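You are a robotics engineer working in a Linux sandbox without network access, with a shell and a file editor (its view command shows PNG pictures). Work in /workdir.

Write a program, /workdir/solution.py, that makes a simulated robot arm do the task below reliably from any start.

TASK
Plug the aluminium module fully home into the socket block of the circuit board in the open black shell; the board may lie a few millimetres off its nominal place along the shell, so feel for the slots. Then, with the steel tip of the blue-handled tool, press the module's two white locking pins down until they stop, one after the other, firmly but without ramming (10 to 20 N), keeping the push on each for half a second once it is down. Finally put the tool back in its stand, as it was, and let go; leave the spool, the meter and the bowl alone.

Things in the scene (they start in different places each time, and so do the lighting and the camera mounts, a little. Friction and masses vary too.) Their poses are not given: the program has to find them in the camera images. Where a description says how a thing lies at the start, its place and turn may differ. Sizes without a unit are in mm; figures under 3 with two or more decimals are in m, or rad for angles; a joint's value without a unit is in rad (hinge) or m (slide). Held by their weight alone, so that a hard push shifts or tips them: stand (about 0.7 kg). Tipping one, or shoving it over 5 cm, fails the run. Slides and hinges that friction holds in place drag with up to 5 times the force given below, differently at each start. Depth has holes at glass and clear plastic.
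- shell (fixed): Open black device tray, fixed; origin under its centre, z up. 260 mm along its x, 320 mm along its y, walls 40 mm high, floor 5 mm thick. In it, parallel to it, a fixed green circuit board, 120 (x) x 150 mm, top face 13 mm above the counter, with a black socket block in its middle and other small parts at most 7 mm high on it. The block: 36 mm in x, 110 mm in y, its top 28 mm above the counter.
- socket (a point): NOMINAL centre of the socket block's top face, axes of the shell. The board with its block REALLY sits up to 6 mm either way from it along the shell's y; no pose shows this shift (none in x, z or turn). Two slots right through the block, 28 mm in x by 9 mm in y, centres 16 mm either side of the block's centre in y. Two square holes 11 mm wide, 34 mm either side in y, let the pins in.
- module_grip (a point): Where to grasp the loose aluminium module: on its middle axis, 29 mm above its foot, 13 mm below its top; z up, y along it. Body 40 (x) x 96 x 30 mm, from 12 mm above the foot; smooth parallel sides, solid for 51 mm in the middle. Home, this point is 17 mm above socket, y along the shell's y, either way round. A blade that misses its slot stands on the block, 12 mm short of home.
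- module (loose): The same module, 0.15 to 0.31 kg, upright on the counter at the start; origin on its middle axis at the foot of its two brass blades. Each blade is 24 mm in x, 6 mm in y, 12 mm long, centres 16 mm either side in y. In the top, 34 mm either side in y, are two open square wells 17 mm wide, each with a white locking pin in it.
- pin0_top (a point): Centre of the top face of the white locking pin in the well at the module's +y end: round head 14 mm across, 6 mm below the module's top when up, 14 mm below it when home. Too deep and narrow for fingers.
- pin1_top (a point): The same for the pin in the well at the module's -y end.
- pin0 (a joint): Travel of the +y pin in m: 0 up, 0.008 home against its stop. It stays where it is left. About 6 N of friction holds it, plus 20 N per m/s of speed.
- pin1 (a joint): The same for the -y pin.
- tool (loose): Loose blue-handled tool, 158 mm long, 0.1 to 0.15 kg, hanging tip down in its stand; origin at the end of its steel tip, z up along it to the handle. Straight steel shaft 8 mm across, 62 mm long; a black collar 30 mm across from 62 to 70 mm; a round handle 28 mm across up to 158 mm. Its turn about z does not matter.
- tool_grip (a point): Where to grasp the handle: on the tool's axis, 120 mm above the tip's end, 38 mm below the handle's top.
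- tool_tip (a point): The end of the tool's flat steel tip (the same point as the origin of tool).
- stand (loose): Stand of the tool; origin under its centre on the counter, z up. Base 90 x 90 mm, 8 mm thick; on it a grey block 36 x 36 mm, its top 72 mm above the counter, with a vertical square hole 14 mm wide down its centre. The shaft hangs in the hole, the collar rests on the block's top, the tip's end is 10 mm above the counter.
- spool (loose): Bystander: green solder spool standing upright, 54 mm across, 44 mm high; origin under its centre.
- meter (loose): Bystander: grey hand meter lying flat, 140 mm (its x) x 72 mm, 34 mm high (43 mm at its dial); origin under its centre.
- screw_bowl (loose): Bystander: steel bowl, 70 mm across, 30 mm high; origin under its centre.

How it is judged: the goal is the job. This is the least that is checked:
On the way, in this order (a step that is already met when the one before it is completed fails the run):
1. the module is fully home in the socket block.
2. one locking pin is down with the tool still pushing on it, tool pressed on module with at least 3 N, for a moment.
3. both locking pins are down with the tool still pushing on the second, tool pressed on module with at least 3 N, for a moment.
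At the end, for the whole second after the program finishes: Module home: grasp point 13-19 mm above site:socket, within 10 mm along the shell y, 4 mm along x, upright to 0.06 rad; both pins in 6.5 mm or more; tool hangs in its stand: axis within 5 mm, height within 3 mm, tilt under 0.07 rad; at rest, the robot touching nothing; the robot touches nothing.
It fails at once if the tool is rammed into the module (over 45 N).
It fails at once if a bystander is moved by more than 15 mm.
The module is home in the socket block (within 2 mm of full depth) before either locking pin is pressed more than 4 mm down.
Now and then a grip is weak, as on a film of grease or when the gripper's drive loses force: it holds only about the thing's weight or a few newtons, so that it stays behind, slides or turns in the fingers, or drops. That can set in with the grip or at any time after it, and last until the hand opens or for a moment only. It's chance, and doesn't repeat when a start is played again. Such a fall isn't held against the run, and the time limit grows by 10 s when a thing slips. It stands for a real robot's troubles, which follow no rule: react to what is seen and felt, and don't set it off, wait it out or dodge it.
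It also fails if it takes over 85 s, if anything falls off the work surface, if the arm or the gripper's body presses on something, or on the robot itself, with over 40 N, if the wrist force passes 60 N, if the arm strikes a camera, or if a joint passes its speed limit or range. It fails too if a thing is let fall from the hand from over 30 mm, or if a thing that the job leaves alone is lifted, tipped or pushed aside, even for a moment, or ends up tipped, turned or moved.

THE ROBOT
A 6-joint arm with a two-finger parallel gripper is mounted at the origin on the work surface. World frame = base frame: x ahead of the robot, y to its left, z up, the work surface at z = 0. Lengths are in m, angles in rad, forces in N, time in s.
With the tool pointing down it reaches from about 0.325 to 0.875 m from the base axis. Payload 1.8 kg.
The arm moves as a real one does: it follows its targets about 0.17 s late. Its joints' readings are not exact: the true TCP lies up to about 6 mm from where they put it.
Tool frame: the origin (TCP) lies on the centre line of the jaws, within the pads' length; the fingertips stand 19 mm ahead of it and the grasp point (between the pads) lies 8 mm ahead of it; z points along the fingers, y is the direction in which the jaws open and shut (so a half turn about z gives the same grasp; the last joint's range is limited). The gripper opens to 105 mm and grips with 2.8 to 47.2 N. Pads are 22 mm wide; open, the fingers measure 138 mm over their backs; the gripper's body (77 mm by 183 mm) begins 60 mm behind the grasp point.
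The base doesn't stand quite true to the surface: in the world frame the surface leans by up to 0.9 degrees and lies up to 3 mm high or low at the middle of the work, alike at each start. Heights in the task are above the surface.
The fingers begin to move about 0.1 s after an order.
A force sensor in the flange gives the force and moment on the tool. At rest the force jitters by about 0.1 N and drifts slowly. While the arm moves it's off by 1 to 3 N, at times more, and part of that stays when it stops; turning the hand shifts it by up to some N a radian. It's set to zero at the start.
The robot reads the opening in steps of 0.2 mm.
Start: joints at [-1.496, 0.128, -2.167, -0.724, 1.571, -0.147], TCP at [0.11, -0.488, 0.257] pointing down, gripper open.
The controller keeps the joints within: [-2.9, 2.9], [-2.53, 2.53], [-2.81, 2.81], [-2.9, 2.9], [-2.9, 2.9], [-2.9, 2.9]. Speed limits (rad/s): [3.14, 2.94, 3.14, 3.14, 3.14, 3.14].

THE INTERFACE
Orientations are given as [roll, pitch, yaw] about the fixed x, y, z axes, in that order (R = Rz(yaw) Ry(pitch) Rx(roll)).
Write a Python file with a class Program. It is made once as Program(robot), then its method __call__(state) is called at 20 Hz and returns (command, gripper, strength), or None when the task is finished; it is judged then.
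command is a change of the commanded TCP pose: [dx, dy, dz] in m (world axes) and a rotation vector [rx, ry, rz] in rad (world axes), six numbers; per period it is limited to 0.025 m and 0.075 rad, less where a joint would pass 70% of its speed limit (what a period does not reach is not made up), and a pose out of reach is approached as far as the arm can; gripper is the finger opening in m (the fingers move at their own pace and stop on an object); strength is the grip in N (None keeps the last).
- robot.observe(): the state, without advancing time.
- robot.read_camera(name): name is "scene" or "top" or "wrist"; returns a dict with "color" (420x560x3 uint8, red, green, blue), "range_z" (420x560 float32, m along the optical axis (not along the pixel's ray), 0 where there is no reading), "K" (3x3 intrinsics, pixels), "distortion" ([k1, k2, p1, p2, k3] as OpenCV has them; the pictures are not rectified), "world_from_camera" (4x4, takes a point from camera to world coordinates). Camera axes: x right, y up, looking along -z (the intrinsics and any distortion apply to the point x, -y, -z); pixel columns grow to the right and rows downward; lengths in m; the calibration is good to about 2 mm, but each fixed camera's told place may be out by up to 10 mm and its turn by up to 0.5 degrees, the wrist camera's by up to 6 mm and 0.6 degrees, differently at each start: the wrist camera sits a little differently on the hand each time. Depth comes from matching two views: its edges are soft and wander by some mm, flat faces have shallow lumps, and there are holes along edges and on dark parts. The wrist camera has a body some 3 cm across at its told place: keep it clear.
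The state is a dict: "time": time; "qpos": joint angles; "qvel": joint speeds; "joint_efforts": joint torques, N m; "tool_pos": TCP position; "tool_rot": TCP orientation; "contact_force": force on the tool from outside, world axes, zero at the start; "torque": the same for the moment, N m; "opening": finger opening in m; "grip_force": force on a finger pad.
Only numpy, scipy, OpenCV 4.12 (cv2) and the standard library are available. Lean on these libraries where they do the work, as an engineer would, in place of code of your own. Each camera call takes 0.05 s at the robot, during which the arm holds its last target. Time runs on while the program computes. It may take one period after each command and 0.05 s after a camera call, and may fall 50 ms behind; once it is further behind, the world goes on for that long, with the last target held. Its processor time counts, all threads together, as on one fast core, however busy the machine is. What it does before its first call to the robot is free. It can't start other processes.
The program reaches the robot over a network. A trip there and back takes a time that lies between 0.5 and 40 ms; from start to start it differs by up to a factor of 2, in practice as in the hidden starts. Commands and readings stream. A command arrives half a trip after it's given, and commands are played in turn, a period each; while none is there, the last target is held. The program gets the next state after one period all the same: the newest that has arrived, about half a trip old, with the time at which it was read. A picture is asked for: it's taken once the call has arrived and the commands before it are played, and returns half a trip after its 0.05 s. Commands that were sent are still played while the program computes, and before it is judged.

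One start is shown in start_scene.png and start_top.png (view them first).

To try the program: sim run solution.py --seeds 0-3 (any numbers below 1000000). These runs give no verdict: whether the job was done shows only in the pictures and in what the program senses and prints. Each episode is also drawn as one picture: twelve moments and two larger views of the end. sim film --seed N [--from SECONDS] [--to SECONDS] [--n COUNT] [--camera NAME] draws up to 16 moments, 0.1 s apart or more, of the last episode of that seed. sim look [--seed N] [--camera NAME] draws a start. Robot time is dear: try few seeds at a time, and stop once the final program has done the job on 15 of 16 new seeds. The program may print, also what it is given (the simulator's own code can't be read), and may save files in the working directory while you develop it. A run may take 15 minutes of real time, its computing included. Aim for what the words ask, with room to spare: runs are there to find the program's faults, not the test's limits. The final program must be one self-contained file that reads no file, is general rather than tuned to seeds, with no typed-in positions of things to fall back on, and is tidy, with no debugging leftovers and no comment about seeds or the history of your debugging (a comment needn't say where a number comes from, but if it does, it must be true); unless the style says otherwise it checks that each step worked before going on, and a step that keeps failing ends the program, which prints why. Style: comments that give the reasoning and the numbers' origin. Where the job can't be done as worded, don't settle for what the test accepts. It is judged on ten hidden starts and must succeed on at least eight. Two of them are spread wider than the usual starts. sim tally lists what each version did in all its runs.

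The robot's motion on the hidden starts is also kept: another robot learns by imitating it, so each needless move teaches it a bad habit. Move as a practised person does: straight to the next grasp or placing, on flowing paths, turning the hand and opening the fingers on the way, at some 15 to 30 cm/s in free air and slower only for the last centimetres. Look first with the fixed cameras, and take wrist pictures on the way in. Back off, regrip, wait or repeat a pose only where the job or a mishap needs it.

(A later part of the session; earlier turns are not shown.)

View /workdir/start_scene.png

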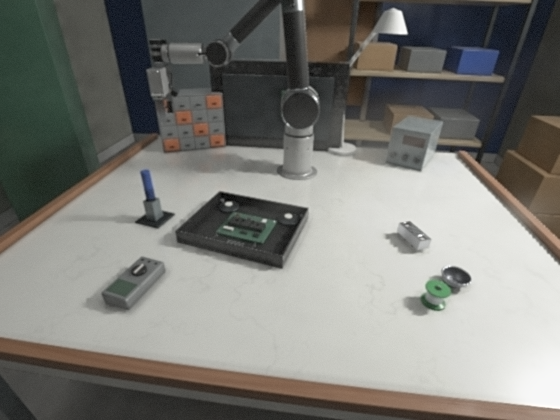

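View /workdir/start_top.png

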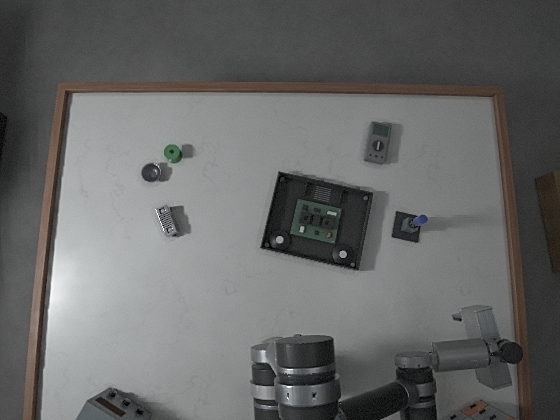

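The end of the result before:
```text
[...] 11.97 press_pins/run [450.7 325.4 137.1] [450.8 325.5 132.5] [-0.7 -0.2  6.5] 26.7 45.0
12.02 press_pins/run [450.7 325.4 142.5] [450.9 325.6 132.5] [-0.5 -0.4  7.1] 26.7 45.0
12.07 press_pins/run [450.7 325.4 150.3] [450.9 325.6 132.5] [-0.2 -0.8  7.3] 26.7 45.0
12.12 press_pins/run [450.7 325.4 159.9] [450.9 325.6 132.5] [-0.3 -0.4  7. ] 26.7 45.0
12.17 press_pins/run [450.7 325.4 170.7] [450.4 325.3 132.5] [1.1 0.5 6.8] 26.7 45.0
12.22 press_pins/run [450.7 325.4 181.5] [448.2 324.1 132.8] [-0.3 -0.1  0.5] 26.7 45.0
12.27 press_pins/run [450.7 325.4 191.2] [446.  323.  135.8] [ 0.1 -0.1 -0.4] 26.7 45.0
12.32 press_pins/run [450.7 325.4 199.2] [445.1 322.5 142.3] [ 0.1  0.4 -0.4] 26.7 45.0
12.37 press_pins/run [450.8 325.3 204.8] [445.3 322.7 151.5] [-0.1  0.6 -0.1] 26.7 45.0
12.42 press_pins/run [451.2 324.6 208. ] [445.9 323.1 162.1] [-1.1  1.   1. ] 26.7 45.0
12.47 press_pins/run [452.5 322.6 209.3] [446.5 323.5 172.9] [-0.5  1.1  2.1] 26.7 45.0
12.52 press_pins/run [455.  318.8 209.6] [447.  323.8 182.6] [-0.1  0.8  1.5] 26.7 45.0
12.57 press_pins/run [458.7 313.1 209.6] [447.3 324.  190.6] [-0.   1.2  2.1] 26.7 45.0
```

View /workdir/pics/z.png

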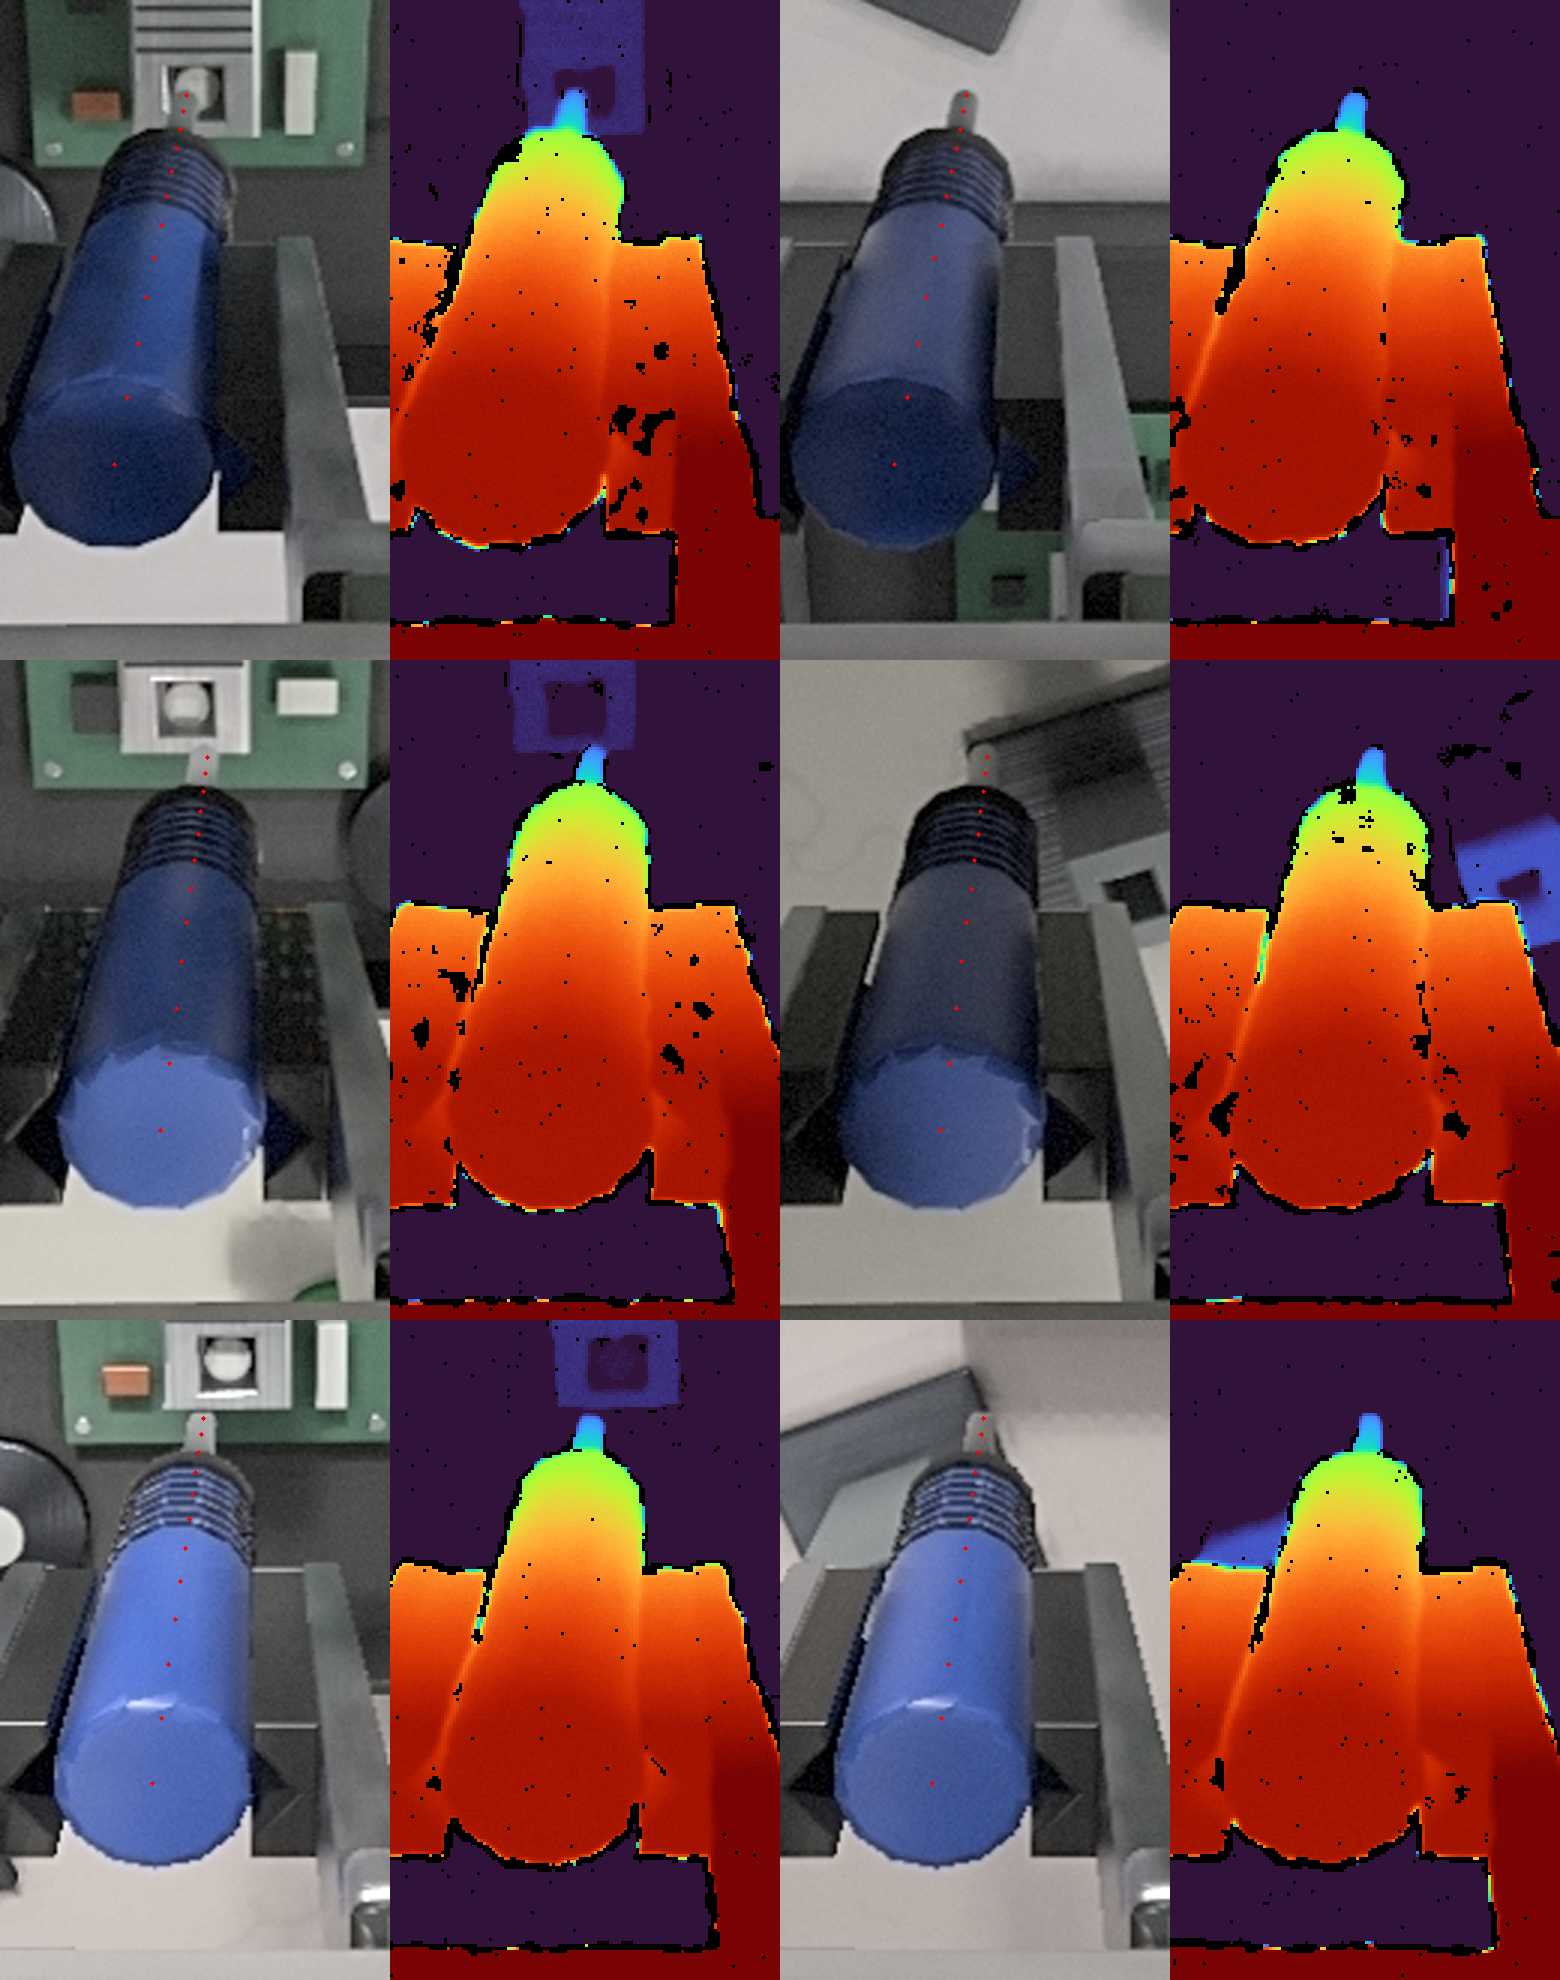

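```bash
cd /workdir; cat > dev/z2.py <<'E'
from m import *
from solution import *
rows=[]
for k in sys.argv[1:]:
    log,views=load(k);r=[];h=views[-1][2]['handle']
    for i,dz in((4,-.16),(6,-.16),(4,-.096),(6,-.096)):
        v=views[i][1];im=v.flatten(v.color,frame(*h[:3,3])@frame(z=dz),(.07,.07),.0003)[...,::-1].copy()
        for s in range(-60,61,10):
            p=int(233+s/.3);im[p,::3]=(0,0,255);im[::3,p]=(0,0,255)
        r.append(im)
    rows.append(np.hstack(r))
cv2.imwrite('pics/z.png',np.vstack(rows))
E
python3 dev/z2.py 000 001 002;python3 dev/p.py 002 12.5 14.1; python3 dev/p.py 000 11 12.6
```

View /workdir/pics/z.png

```text
12.53 pick_tool/settle [ 434.6 -210.7  135.6] [ 434.8 -210.2  139.2] [ 0.6 -0.6  1.4] 69.9 0.0
12.57 pick_tool/grasp [ 434.6 -210.7  135.6] [ 434.8 -210.3  137.5] [0.5 0.  1.4] 69.9 0.0
12.62 pick_tool/grasp [ 434.6 -210.7  135.6] [ 434.9 -210.4  136.9] [ 0.1 -0.2  1.8] 69.9 0.0
12.68 pick_tool/grasp [ 434.6 -210.7  135.6] [ 435.1 -210.6  136.9] [ 0.1 -0.1  2. ] 69.9 0.0
12.72 pick_tool/grasp [ 434.6 -210.7  135.6] [ 435.2 -210.8  137. ] [ 0.5 -0.3  2.1] 69.7 0.0
12.78 pick_tool/grasp [ 434.6 -210.7  135.6] [ 435.3 -210.8  137.1] [0.3 0.1 1.9] 64.7 0.0
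12.82 pick_tool/grasp [ 434.6 -210.7  135.6] [ 435.3 -210.9  137. ] [ 0.1 -0.1  2.3] 56.7 0.0
12.88 pick_tool/grasp [ 434.6 -210.7  135.6] [ 435.2 -210.9  136.8] [ 0. -0.  2.] 47.8 0.0
12.93 pick_tool/grasp [ 434.6 -210.7  135.6] [ 435.1 -210.8  136.5] [ 0.  -0.1  2. ] 38.4 0.0
12.97 pick_tool/grasp [ 434.6 -210.7  135.6] [ 435.  -210.8  136.2] [-2.6  1.7  4.5] 28.9 1.7
13.03 pick_tool/grasp [ 434.6 -210.7  135.6] [ 435.  -210.8  136.1] [-0.5  0.5  6.2] 26.9 45.0
13.07 press_pins/run [ 435.1 -210.9  136.2] [ 435.1 -210.9  136.1] [-0.4  0.2  5.5] 26.7 45.0
13.12 press_pins/run [ 435.1 -210.9  137.5] [ 435.1 -210.9  136.1] [-0.6  0.8  6.1] 26.7 45.0
13.18 press_pins/run [ 435.1 -210.9  140.5] [ 435.1 -210.9  136. ] [-0.8  0.5  7. ] 26.7 45.0
13.22 press_pins/run [ 435.1 -210.9  146. ] [ 435.1 -210.9  136. ] [-0.9  0.7  7.1] 26.7 45.0
13.28 press_pins/run [ 435.1 -210.9  153.8] [ 435.1 -210.9  136. ] [-0.8  0.8  7.4] 26.7 45.0
13.32 press_pins/run [ 435.1 -210.9  163.4] [ 435.1 -210.9  136. ] [-0.8  0.3  6.9] 26.7 45.0
13.38 press_pins/run [ 435.1 -210.9  174.2] [ 434.6 -210.6  136.1] [ 2.2 -1.1  6.4] 26.7 45.0
13.43 press_pins/run [ 435.1 -210.9  185. ] [ 432.5 -209.1  136.3] [ 0.4 -0.5 -0.5] 26.7 45.0
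13.47 press_pins/run [ 435.1 -210.9  194.7] [ 430.4 -207.7  139. ] [ 0.8 -0.  -1.7] 26.7 45.0
13.53 press_pins/run [ 435.1 -210.9  202.7] [ 429.5 -207.1  145. ] [ 0.5  0.1 -1.4] 26.7 45.0
13.57 press_pins/run [ 435.2 -210.8  208.3] [ 429.7 -207.3  153.9] [-0.  -0.3 -1.1] 26.7 45.0
13.62 press_pins/run [ 435.8 -210.2  211.5] [ 430.3 -207.8  164.4] [ 0.2 -1.   0.6] 26.7 45.0
13.68 press_pins/run [ 437.5 -208.5  212.8] [ 431.  -208.4  175.2] [ 0.6 -0.4  0.3] 26.7 45.0
13.72 press_pins/run [ 440.6 -205.3  213.1] [ 431.5 -208.8  185.2] [-0.2 -0.2  0.2] 26.7 45.0
13.78 press_pins/run [ 445.3 -200.4  213.1] [ 431.9 -209.1  193.5] [0.7 0.2 1.4] 26.7 45.0
13.82 press_pins/run [ 451.7 -193.8  213.1] [ 432.3 -209.4  199.7] [ 0.2 -0.9  0.8] 26.7 45.0
13.88 press_pins/run [ 459.7 -185.6  213.1] [ 432.7 -209.7  203.6] [-0.8 -0.7  0.5] 26.7 45.0
13.93 press_pins/run [ 468.7 -176.4  213.1] [ 434.4 -208.8  205.8] [-0.3 -0.4  0.7] 26.7 45.0
13.97 press_pins/run [ 478.3 -166.4  213.1] [ 438.  -205.9  207.5] [-0.8 -0.7 -0.2] 26.7 45.0
14.03 press_pins/run [ 488.1 -156.4  213.1] [ 443.6 -201.2  210. ] [-0.9 -1.   0.4] 26.7 45.0
14.07 press_pins/run [ 497.8 -146.4  213.1] [ 450.7 -194.9  212.2] [ 0.3 -0.9  1.3] 26.7 45.0
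11.02 settle/run [544.3 311.  138.5] [546.6 311.9 176.1] [-0.2  0.1  3.3] 69.9 0.0
11.07 settle/run [544.3 311.  134.7] [546.5 311.8 167.5] [-0.8  0.2  3.4] 69.9 0.0
11.12 settle/run [544.3 311.  132.4] [546.3 311.8 159.2] [ 0.3 -0.   3. ] 69.9 0.0
11.17 settle/run [544.3 311.  131.3] [546.1 311.7 151.4] [ 0.2 -0.2  2.8] 69.9 0.0
11.22 settle/run [544.3 311.  131. ] [545.8 311.6 144.6] [0.1 0.6 3. ] 69.9 0.0
11.27 settle/run [544.3 311.  131. ] [545.5 311.4 139.1] [0.4 0.2 2.3] 69.9 0.0
11.32 pick_tool/settle [544.3 311.  131. ] [545.  311.2 135. ] [0.2 1.2 2.8] 69.9 0.0
11.37 pick_tool/grasp [544.3 311.  131. ] [544.5 311.1 132.3] [0.5 0.4 2.7] 69.9 0.0
11.42 pick_tool/grasp [544.3 311.  131. ] [544.3 311.1 131.1] [0.2 0.2 2.5] 69.9 0.0
11.47 pick_tool/grasp [544.3 311.  131. ] [544.2 311.1 130.9] [0.5 0.1 2.7] 69.9 0.0
11.52 pick_tool/grasp [544.3 311.  131. ] [544.2 311.2 131. ] [ 0.4 -0.1  3.3] 69.3 0.0
11.57 pick_tool/grasp [544.3 311.  131. ] [544.2 311.2 131. ] [ 0.2 -0.   2.6] 63.5 0.0
11.62 pick_tool/grasp [544.3 311.  131. ] [544.  311.2 130.9] [-0.1  0.1  2.8] 55.3 0.0
11.67 pick_tool/grasp [544.3 311.  131. ] [543.9 311.2 130.8] [ 0.2 -0.3  2.6] 46.2 0.0
11.72 pick_tool/grasp [544.3 311.  131. ] [543.8 311.1 130.7] [ 0.2 -0.2  2.9] 36.8 0.0
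11.77 pick_tool/grasp [544.3 311.  131. ] [543.8 311.1 130.7] [-2.1 -0.7  4.2] 27.5 19.1
11.82 pick_tool/grasp [544.3 311.  131. ] [543.8 311.1 130.7] [ 0.3 -0.1  3.1] 26.9 45.0
11.87 press_pins/run [543.8 311.1 130.9] [543.8 311.1 130.7] [0.4 0.1 3.3] 26.7 45.0
11.92 press_pins/run [543.8 311.1 132.1] [543.8 311.1 130.7] [0.1 0.2 3.4] 26.7 45.0
11.97 press_pins/run [543.8 311.1 135.2] [543.8 311.1 130.7] [ 0.6 -0.   3.6] 26.7 45.0
12.02 press_pins/run [543.8 311.1 140.6] [543.8 311.1 130.7] [0.5 0.1 3.8] 26.7 45.0
12.07 press_pins/run [543.8 311.1 148.4] [543.8 311.1 130.7] [ 0.6 -0.4  3.7] 26.7 45.0
12.12 press_pins/run [543.8 311.1 158.1] [543.8 311.1 130.7] [0.5 0.  3.8] 26.7 45.0
12.17 press_pins/run [543.8 311.1 168.8] [543.5 311.  130.6] [1.3 0.6 5. ] 26.7 45.0
12.22 press_pins/run [543.8 311.1 179.6] [541.5 310.2 130.7] [0.6 0.4 0.9] 26.7 45.0
12.27 press_pins/run [543.8 311.1 189.4] [539.4 309.3 133.6] [ 0.7  1.6 -0.1] 26.7 45.0
12.32 press_pins/run [543.8 311.1 197.3] [538.1 308.7 139.7] [ 0.   0.  -0.4] 26.7 45.0
12.37 press_pins/run [543.8 311.  202.9] [538.2 308.8 149. ] [-0.4 -0.   0.5] 26.7 45.0
12.42 press_pins/run [544.1 310.2 206.1] [538.8 309.1 159.8] [-0.3 -0.4  2.6] 26.7 45.0
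12.47 press_pins/run [545.1 308.  207.5] [539.5 309.5 170.6] [-0.1  0.6  2.6] 26.7 45.0
12.52 press_pins/run [546.8 303.9 207.7] [540.  309.8 180.5] [-0.5  0.5  3.7] 26.7 45.0
12.57 press_pins/run [549.4 297.6 207.7] [540.3 309.9 188.4] [0.4 0.4 2.9] 26.7 45.0
```

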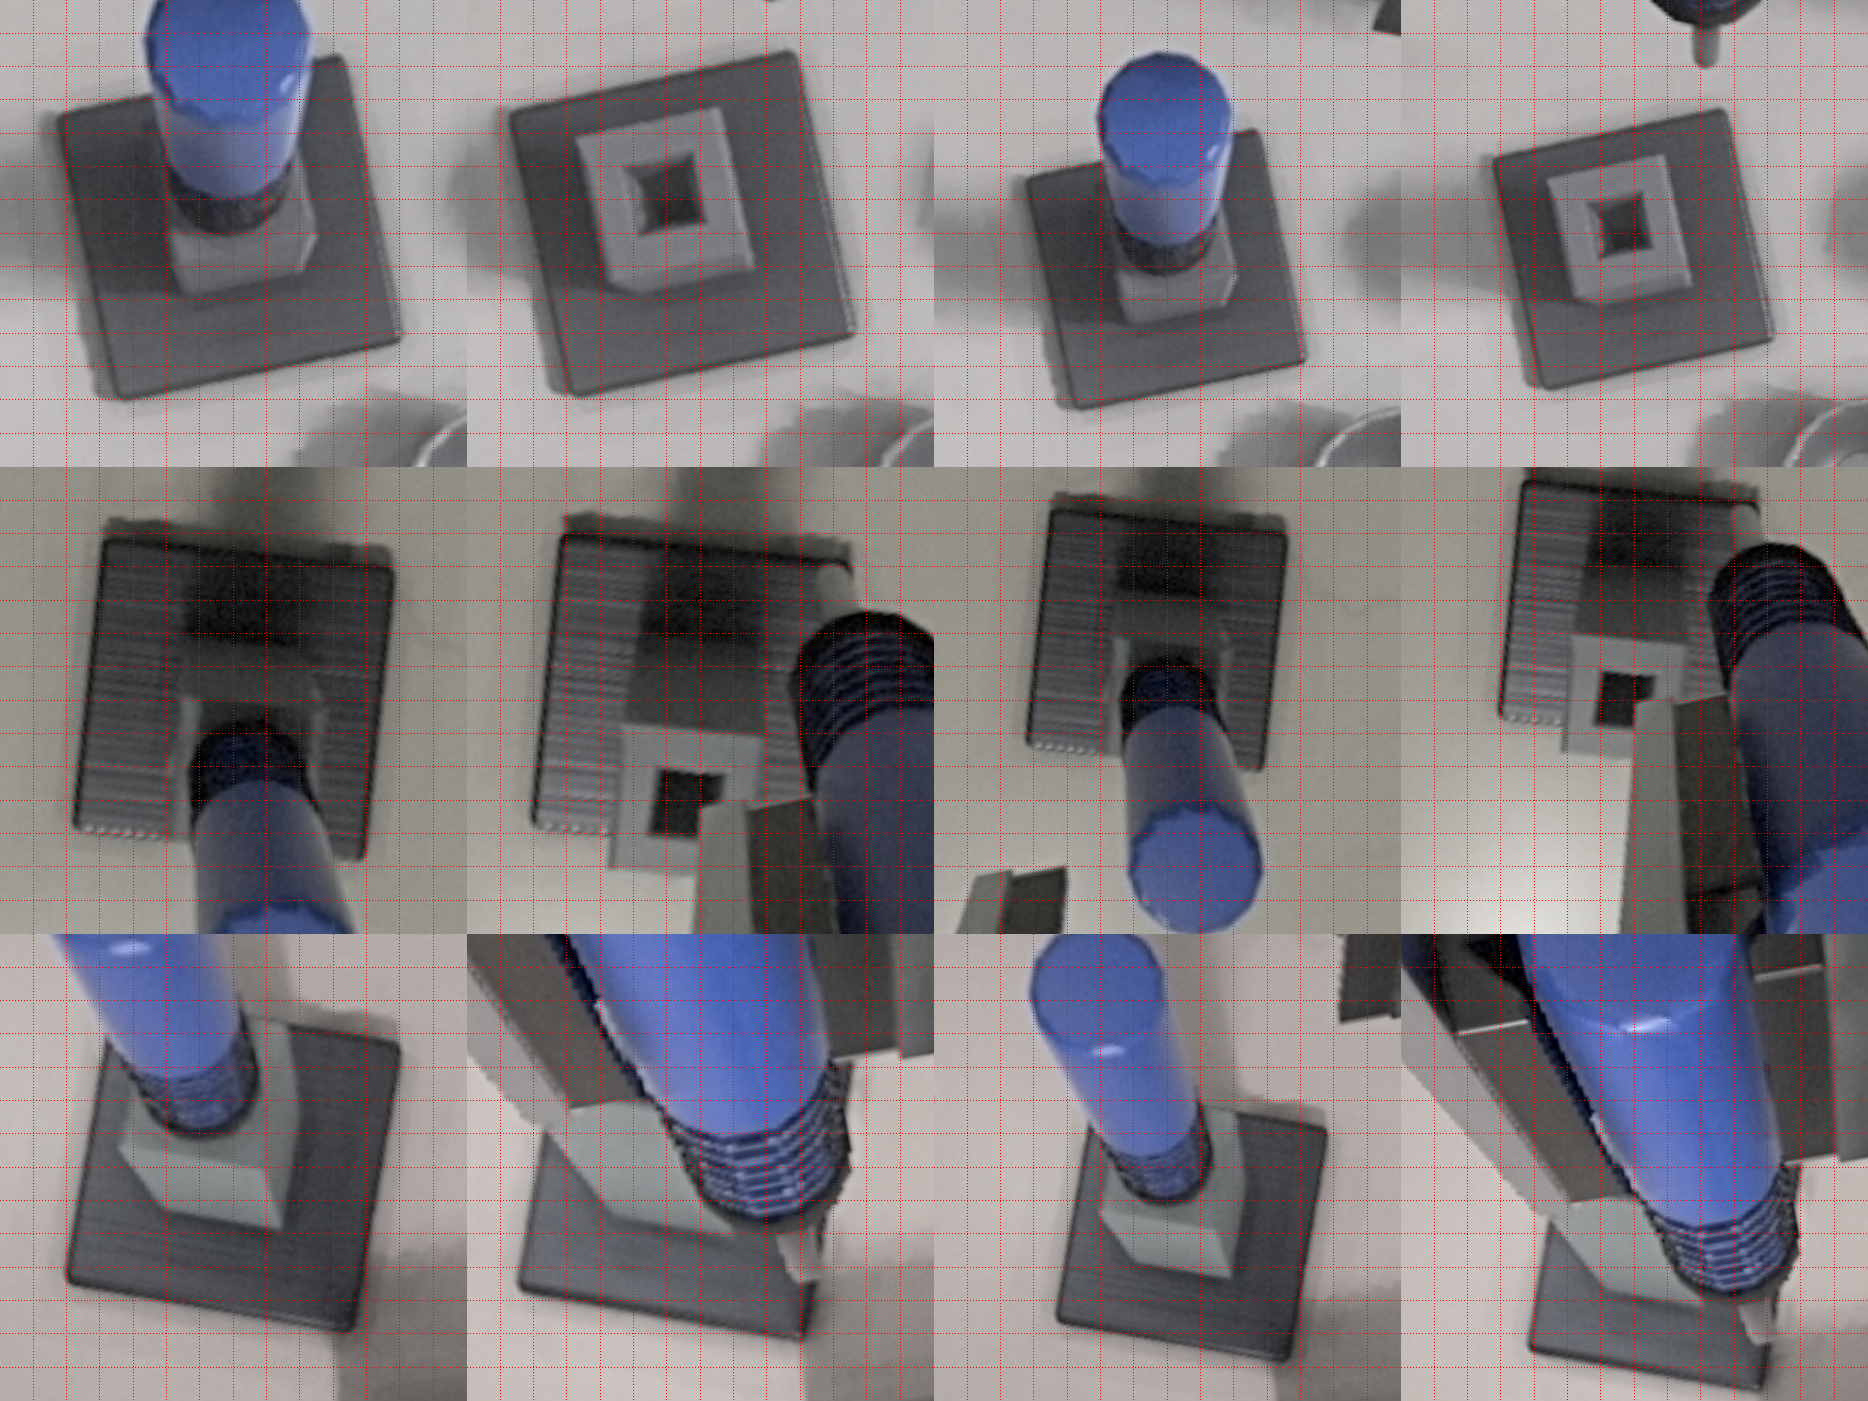

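```bash
cd /workdir; cat > dev/j.py <<'E'
from m import *
np.set_printoptions(precision=1,suppress=True,linewidth=200)
log,_=load('001');q0=None
for l in log:
    if 11.75<l['st']['time']<12.8:
        q0=l['st']['qpos'] if q0 is None else q0
        print(f"{l['st']['time']:.2f}",l['sent'][:3]*1e3,l['hand'][:3,3]*1e3,(l['st']['qpos']-q0)*1e3,l['st']['joint_efforts'])
log,*_=pickle.load(open('data/ex0.pkl','rb'))
for a,b in((11.5,13),(23,24),(32.1,33.4)):
  q0=None;print()
  for st,p,tag in log:
    if a<st['time']<b:
        q0=st['qpos'] if q0 is None else q0
        print(f"{st['time']:.2f}",p[:3]*1e3,st['tool_pos']*1e3,(st['qpos']-q0)*1e3,st['joint_efforts'])
E
python3 dev/j.py
```

```text
11.77 [449.5 325.6 131.8] [450.7 325.4 132.6] [0. 0. 0. 0. 0. 0.] [11.1 -7.1  1.4 -6.2  0.8  0.7]
11.82 [449.5 325.6 131.8] [450.7 325.5 132.6] [ 0.   0.  -0.   0.   0.1  0. ] [11.3 -6.1  1.2 -6.2  0.8  0.8]
11.87 [450.7 325.4 132.7] [450.7 325.4 132.6] [-0.   0.  -0.   0.   0.1  0. ] [11.4 -5.1  1.2 -6.2  0.7  0.7]
11.92 [450.7 325.4 134. ] [450.7 325.5 132.6] [ 0.  -0.  -0.   0.   0.1  0. ] [11.3 -4.6  1.2 -6.2  0.7  0.8]
11.97 [450.7 325.4 137.1] [450.8 325.5 132.5] [ 0.   0.3  0.  -0.4  0.1  0. ] [11.2 -6.4  1.2 -5.6  0.7  0.7]
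12.02 [450.7 325.4 142.5] [450.9 325.6 132.5] [ 0.   0.6  0.1 -1.2  0.2  0. ] [11.2 -8.7  1.4 -5.2  0.7  0.6]
12.07 [450.7 325.4 150.3] [450.9 325.6 132.5] [ 0.   0.6  0.1 -1.2  0.1  0. ] [ 11.2 -18.2   2.1  -3.7   0.7   0.7]
12.12 [450.7 325.4 159.9] [450.9 325.6 132.5] [ 0.   0.6  0.1 -1.2  0.1 -0. ] [ 11.1 -42.1   4.3  -0.4   0.7   0.7]
12.17 [450.7 325.4 170.7] [450.4 325.3 132.5] [ 0.  -0.8  0.2  2.9  0.1 -0. ] [ 11.  -64.6   8.6   1.5   0.6   0.7]
12.22 [450.7 325.4 181.5] [448.2 324.1 132.8] [ 0.  -7.6 -0.2 19.2  0.1  0. ] [ 10.8 -73.9  15.6  -0.3   0.7   0.7]
12.27 [450.7 325.4 191.2] [446.  323.  135.8] [ -0.  -20.8   0.3  41.4   0.2   0. ] [ 10.6 -72.6  21.4  -0.1   0.7   0.7]
12.32 [450.7 325.4 199.2] [445.1 322.5 142.3] [  0.1 -39.7   3.8  66.9   0.2   0. ] [ 10.5 -66.3  22.5  -0.5   0.7   0.7]
12.37 [450.8 325.3 204.8] [445.3 322.7 151.5] [  0.  -62.3  10.7  95.7   0.2   0. ] [ 10.2 -56.4  21.5  -0.3   0.6   0.6]
12.42 [451.2 324.6 208. ] [445.9 323.1 162.1] [  0.  -86.7  19.4 126.1   0.1   0. ] [ 10.1 -45.   20.9  -0.2   0.7   0.6]
12.47 [452.5 322.6 209.3] [446.5 323.5 172.9] [   0.  -110.6   28.6  155.7    0.2    0. ] [  9.9 -34.2  20.2  -0.3   0.8   0.6]
12.52 [455.  318.8 209.6] [447.  323.8 182.6] [   0.  -131.8   37.3  182.1    0.1    0. ] [  8.7 -25.7  19.5  -0.5   0.7   0.4]
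12.57 [458.7 313.1 209.6] [447.3 324.  190.6] [   0.  -148.8   44.6  203.6    0.2    0. ] [  4.8 -20.7  19.1  -0.6   0.7   0.2]
12.62 [463.7 305.3 209.6] [447.4 324.1 196.3] [   0.  -161.    50.   219.4    0.2    0. ] [ -4.4 -20.3  19.7  -0.6   0.7  -0.6]
12.67 [469.8 295.8 209.6] [447.5 324.1 199.9] [  -0.1 -168.8   54.1  230.9    0.2   -3.6] [-18.4 -23.9  20.2  -0.8   0.6  -0.8]
12.72 [476.8 284.9 209.6] [448.7 322.7 202.1] [  -3.5 -173.1   57.2  238.5    0.2  -10.9] [-23.  -28.7  20.5  -0.9   0.5  -0.7]
12.77 [484.3 273.3 209.6] [451.7 318.9 203.4] [ -12.2 -175.2   59.5  242.9    0.2  -21.4] [-23.7 -33.2  20.7  -0.9   0.5  -0.8]

11.51 [ 442.3 -184.    38. ] [ 442.4 -184.5   38.8] [0. 0. 0. 0. 0. 0.] [11.5 -7.1 -4.2 -5.4  0.1  0.7]
11.64 [ 442.3 -184.    38.6] [ 442.4 -184.5   38.9] [-0. -0.  0. -0.  0.  0.] [11.6 -7.2 -4.2 -5.5  0.1  0.6]
11.69 [ 442.3 -184.    40.1] [ 442.4 -184.5   38.9] [-0. -0.  0.  0.  0.  0.] [11.5 -7.4 -4.3 -5.4  0.2  0.6]
11.74 [ 442.3 -184.    42.6] [ 442.4 -184.5   38.8] [-0.  0.  0.  0.  0. -0.] [11.4 -9.5 -4.4 -5.4  0.1  0.6]
11.79 [ 442.3 -184.    46.2] [ 442.4 -184.5   38.9] [-0. -0.  0. -0.  0. -0.] [ 11.5 -17.1  -4.7  -4.5   0.1   0.6]
11.84 [ 442.3 -184.    51. ] [ 442.4 -184.5   38.8] [-0.1  0.   0.  -0.   0.  -0. ] [ 11.4 -34.   -5.5  -2.8   0.1   0.6]
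11.89 [ 442.3 -184.    56.8] [ 442.4 -184.5   38.9] [-0.  -0.3 -0.1  0.2 -0.1 -0. ] [ 11.4 -56.   -5.9  -0.1   0.1   0.6]
11.94 [ 442.3 -184.    63.4] [ 441.5 -184.    39.1] [-0.  -3.9 -1.3  6.5 -0.  -0. ] [ 11.4 -68.2  -4.5  -0.5   0.1   0.5]
11.99 [ 442.3 -184.    70.5] [ 440.4 -183.3   40.5] [ -0.1 -13.1  -3.2  19.1  -0.   -0. ] [ 11.4 -72.6  -3.4  -1.2   0.2   0.5]
12.04 [ 442.3 -184.    78. ] [ 440.1 -183.1   44.2] [ -0.1 -27.9  -5.   33.9  -0.   -0. ] [ 11.5 -69.   -3.2  -1.2   0.1   0.4]
12.09 [ 442.3 -184.    85.4] [ 440.5 -183.4   49.8] [ -0.  -47.6  -6.3  50.4  -0.   -0. ] [ 11.5 -61.8  -3.3  -0.7   0.1   0.5]
12.14 [ 442.3 -184.    92.6] [ 441.  -183.7   56.3] [ -0.  -70.2  -7.5  69.8   0.   -0. ] [ 11.4 -57.9  -3.2  -0.5   0.1   0.5]
12.19 [ 442.3 -184.    99.1] [ 441.4 -183.9   63.3] [ -0.  -95.   -8.6  92.2   0.   -0. ] [ 11.5 -55.   -2.8  -0.6   0.1   0.5]
12.24 [ 442.3 -184.   104.9] [ 441.6 -184.    70.5] [  -0.  -121.1   -9.2  116.6   -0.    -0. ] [ 11.4 -51.8  -2.3  -0.6   0.    0.5]
12.29 [ 442.3 -184.   109.7] [ 441.9 -184.2   77.9] [  -0.  -147.9   -9.4  142.3    0.    -0. ] [ 11.5 -47.5  -1.9  -0.6   0.    0.5]
12.34 [ 442.3 -184.   113.3] [ 442.  -184.2   85.3] [  -0.  -174.6   -9.4  168.     0.    -0. ] [ 11.4 -42.5  -0.3  -0.7   0.2   0.6]
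12.39 [ 442.3 -184.   115.8] [ 441.8 -184.2   92.3] [  -0.  -200.1   -9.5  192.8   -0.    -0. ] [ 11.5 -37.3   1.6  -0.8   0.    0.6]
12.44 [ 442.3 -184.   117.3] [ 441.6 -184.    98.6] [  -0.  -223.4   -9.5  215.9   -0.    -0. ] [ 11.4 -32.3   3.8  -0.9   0.1   0.6]
12.49 [ 442.3 -184.   117.9] [ 441.2 -183.8  104.1] [  -0.1 -243.7   -9.5  236.2   -0.    -0. ] [ 11.4 -28.2   6.   -1.    0.    0.6]
12.54 [ 442.3 -184.   118. ] [ 440.7 -183.5  108.6] [  -0.  -260.5   -9.6  253.1    0.     0. ] [ 11.4 -25.2   7.9  -1.    0.    0.6]
12.59 [ 442.3 -184.   118. ] [ 440.3 -183.2  111.9] [  -0.  -273.4   -9.6  266.6   -0.    -0. ] [ 11.3 -23.6  11.1  -1.    0.    0.5]
12.64 [ 442.3 -184.   118. ] [ 439.8 -182.9  114. ] [  -0.  -282.4   -9.6  276.9   -0.    -0. ] [ 11.3 -24.   14.3  -1.2   0.    0.5]
12.69 [ 442.3 -184.   118. ] [ 439.4 -182.7  115.2] [  -0.1 -287.8   -9.6  283.8   -0.    -0. ] [ 11.4 -26.3  17.1  -1.1   0.1   0.6]
12.74 [ 442.3 -184.   118. ] [ 439.3 -182.7  115.8] [  -0.1 -290.5   -8.9  288.3   -0.    -0. ] [ 11.4 -30.7  16.7  -1.4   0.1   0.5]
12.79 [ 442.3 -184.   118. ] [ 439.8 -182.9  116.2] [  -0.  -291.5   -7.2  290.8   -0.    -0. ] [ 11.4 -34.8  15.8  -1.2   0.1   0.5]
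12.84 [ 442.3 -184.   118. ] [ 440.3 -183.2  116.5] [  -0.  -291.6   -5.5  292.2    0.    -0. ] [ 11.3 -37.5  15.6  -1.2   0.1   0.6]
12.89 [ 442.3 -184.   118. ] [ 440.7 -183.4  116.6] [  -0.  -291.6   -4.3  293.1    0.     0. ] [ 11.3 -38.8  15.7  -1.2   0.1   0.5]
12.94 [ 442.3 -184.   118. ] [ 440.9 -183.6  116.8] [  -0.  -291.8   -3.5  293.7   -0.    -0. ] [ 11.3 -39.2  15.8  -1.3   0.    0.4]
12.99 [ 442.3 -184.   118. ] [ 441.2 -183.8  117.1] [  -0.1 -292.2   -2.8  294.1   -0.    -0. ] [ 11.2 -38.8  15.9  -1.2   0.    0.4]

23.04 [680.9 -74.1  60.3] [680.7 -74.6  60.8] [0. 0. 0. 0. 0. 0.] [ 10.9 -17.1  17.8  -1.6  -0.4  -0.7]
23.18 [680.9 -74.1  60.8] [680.6 -74.5  60.7] [ 0.  0. -0.  0. -0.  0.] [ 10.9 -17.   18.8  -1.   -0.4  -0.6]
23.23 [680.9 -74.1  62. ] [680.7 -74.5  60.8] [ 0. -0. -0. -0. -0.  0.] [ 10.9 -17.1  19.   -0.8  -0.4  -0.6]
23.27 [680.9 -74.1  64.1] [680.7 -74.6  60.8] [-0. -0.  0.  0.  0.  0.] [ 10.9 -18.2  19.4  -0.6  -0.4  -0.6]
23.32 [680.9 -74.1  67. ] [680.7 -74.6  60.8] [ 0. -0. -0.  0. -0.  0.] [ 10.9 -21.9  19.7  -0.   -0.4  -0.6]
23.38 [680.9 -74.1  70.7] [680.3 -74.5  60.4] [-0.  -0.  -0.   1.7 -0.   0. ] [ 10.9 -30.1  19.8  -0.6  -0.4  -0.6]
23.43 [680.9 -74.1  75.1] [679.8 -74.4  59.9] [ 0.  -0.  -0.   4.5 -0.   0. ] [ 10.9 -44.2  19.8  -0.5  -0.4  -0.6]
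23.48 [680.9 -74.1  80. ] [679.1 -74.2  59.2] [-0.  -0.1 -0.1  8.  -0.   0. ] [ 10.9 -61.4  19.8  -0.5  -0.4  -0.6]
23.52 [680.9 -74.1  85.1] [678.5 -74.1  59.6] [ 0.  -2.4 -0.1 13.3  0.   0. ] [ 10.9 -69.1  19.6  -0.7  -0.4  -0.6]
23.67 [680.9 -74.1  90.3] [679.7 -74.3  71.6] [ -0.  -25.5  -0.   32.1  -0.    0. ] [ 10.8 -46.7  19.6  -0.6  -0.4  -0.6]
23.72 [680.9 -74.1  95.2] [680.7 -74.5  76.7] [  0.  -34.2   0.   36.2  -0.    0. ] [ 10.9 -43.4  19.5  -0.2  -0.3  -0.5]
23.77 [680.9 -74.1  99.6] [681.  -74.6  80.4] [ -0.  -41.3  -0.   41.6  -0.    0. ] [ 10.9 -50.8  19.6  -0.3  -0.3  -0.6]
23.82 [680.9 -74.1 103.3] [680.8 -74.6  83.5] [  0.  -48.2  -0.1  49.4   0.    0. ] [ 10.8 -56.5  20.1  -0.4  -0.4  -0.5]
23.87 [680.9 -74.1 106.2] [680.5 -74.5  87. ] [ -0.  -56.   -0.1  58.3   0.    0. ] [ 10.8 -57.7  20.8  -0.5  -0.5  -0.6]
23.92 [680.9 -74.1 108.2] [680.3 -74.5  91.2] [ -0.  -64.9  -0.1  67.6  -0.    0. ] [ 10.8 -55.   21.5  -0.5  -0.4  -0.6]
23.97 [680.9 -74.1 109.4] [680.7 -74.6  96. ] [ -0.  -74.2   0.9  76.6  -0.    0. ] [ 10.8 -50.8  19.9  -0.6  -0.4  -0.6]

32.22 [496.6 318.7 188.5] [496.5 318.2 188.1] [0. 0. 0. 0. 0. 0.] [-12.5  -8.8  20.3  -6.1  -0.3  -0.7]
32.27 [496.6 318.7 190. ] [496.5 318.2 188.1] [ 0. -0.  0.  0. -0.  0.] [-12.5  -9.   20.3  -6.1  -0.4  -0.7]
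32.32 [496.6 318.7 192.7] [496.5 318.2 188.1] [-0.  0. -0. -0.  0.  0.] [-12.5 -10.1  20.5  -5.9  -0.4  -0.6]
32.37 [496.6 318.7 196.6] [496.5 318.2 188.1] [-0.  0.  0. -0.  0.  0.] [-12.6 -15.1  21.2  -5.3  -0.4  -0.6]
32.42 [496.6 318.7 201.6] [496.5 318.2 188.2] [ 0.  -0.   0.1  0.   0.  -0. ] [-12.5 -25.6  21.8  -3.8  -0.4  -0.8]
32.47 [496.6 318.7 207.8] [497.2 318.5 188.8] [0.  0.  1.6 0.  0.  0. ] [-12.6 -43.9  21.1  -0.7  -0.3  -0.7]
32.52 [496.6 318.7 214.8] [497.5 318.6 189.5] [-0.  -0.9  4.   4.   0.   0. ] [-12.6 -57.7  21.    0.2  -0.4  -0.7]
32.57 [496.6 318.7 222.4] [496.9 318.4 190.9] [-0.  -5.3  6.9 15.7  0.   0. ] [-12.6 -62.6  22.2  -0.5  -0.3  -0.7]
32.62 [496.6 318.7 230.3] [496.5 318.2 194.5] [  0.  -13.6  11.   30.4   0.    0. ] [-12.7 -61.3  22.9  -0.4  -0.4  -0.7]
32.67 [496.6 318.7 238.2] [496.6 318.2 200.4] [ -0.  -25.5  16.6  47.    0.    0. ] [-12.8 -53.5  22.7  -0.3  -0.3  -0.7]
32.72 [496.6 318.7 245.8] [496.9 318.4 207.7] [ -0.  -39.3  23.5  65.4   0.   -0. ] [-12.8 -48.   22.5  -0.   -0.4  -0.6]
32.77 [496.6 318.7 252.8] [497.2 318.5 215.4] [ -0.  -53.7  31.6  85.9   0.    0. ] [-12.7 -45.2  22.5  -0.1  -0.3  -0.7]
32.82 [496.6 318.7 258.9] [497.4 318.6 223.3] [  0.  -68.2  40.5 108.1  -0.    0. ] [-12.7 -43.3  22.7  -0.1  -0.3  -0.7]
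32.87 [496.6 318.7 264. ] [497.5 318.7 231.1] [ -0.  -82.5  50.  131.1   0.    0. ] [-12.7 -41.4  22.7  -0.2  -0.4  -0.7]
32.92 [496.6 318.7 267.9] [497.6 318.7 238.9] [  0.  -96.2  59.8 153.8  -0.    0. ] [-12.7 -39.1  22.5  -0.2  -0.3  -0.7]
32.97 [496.6 318.7 270.5] [497.7 318.8 246.3] [   0.  -109.    69.5  175.5    0.     0. ] [-12.7 -36.7  22.4  -0.4  -0.4  -0.7]
33.02 [496.6 318.7 272.1] [497.8 318.8 253.2] [  -0.  -120.4   78.7  195.3    0.     0. ] [-12.8 -34.4  22.1  -0.4  -0.4  -0.7]
33.07 [496.6 318.7 272.7] [497.8 318.8 259.2] [  -0.  -130.2   87.   212.6   -0.    -0. ] [-12.6 -32.7  21.8  -0.4  -0.4  -0.7]
33.12 [496.6 318.7 272.8] [497.8 318.8 264.2] [  -0.  -138.2   94.   227.1    0.    -0. ] [-12.8 -31.9  21.4  -0.4  -0.4  -0.7]
33.17 [496.6 318.7 272.8] [497.6 318.7 267.8] [   0.  -144.3   99.4  239.1   -0.     0. ] [-12.8 -31.4  21.4  -0.6  -0.4  -0.6]
33.22 [496.6 318.7 272.8] [497.4 318.6 270.3] [  -0.  -148.7  103.2  247.9    0.    -0. ] [-12.8 -31.6  21.4  -0.6  -0.3  -0.7]
33.27 [496.6 318.7 272.8] [497.2 318.5 271.8] [   0.  -151.3  105.6  253.6    0.    -0. ] [-12.9 -32.8  21.8  -0.7  -0.4  -0.7]
33.32 [496.6 318.7 272.8] [497.  318.4 272.5] [   0.  -152.7  106.9  257.3    0.    -0. ] [-12.9 -34.6  22.1  -0.7  -0.4  -0.7]
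33.37 [496.6 318.7 272.8] [496.8 318.3 272.6] [   0.  -153.3  107.5  259.5    0.     0. ] [-13.  -36.7  22.3  -0.8  -0.3  -0.7]
```

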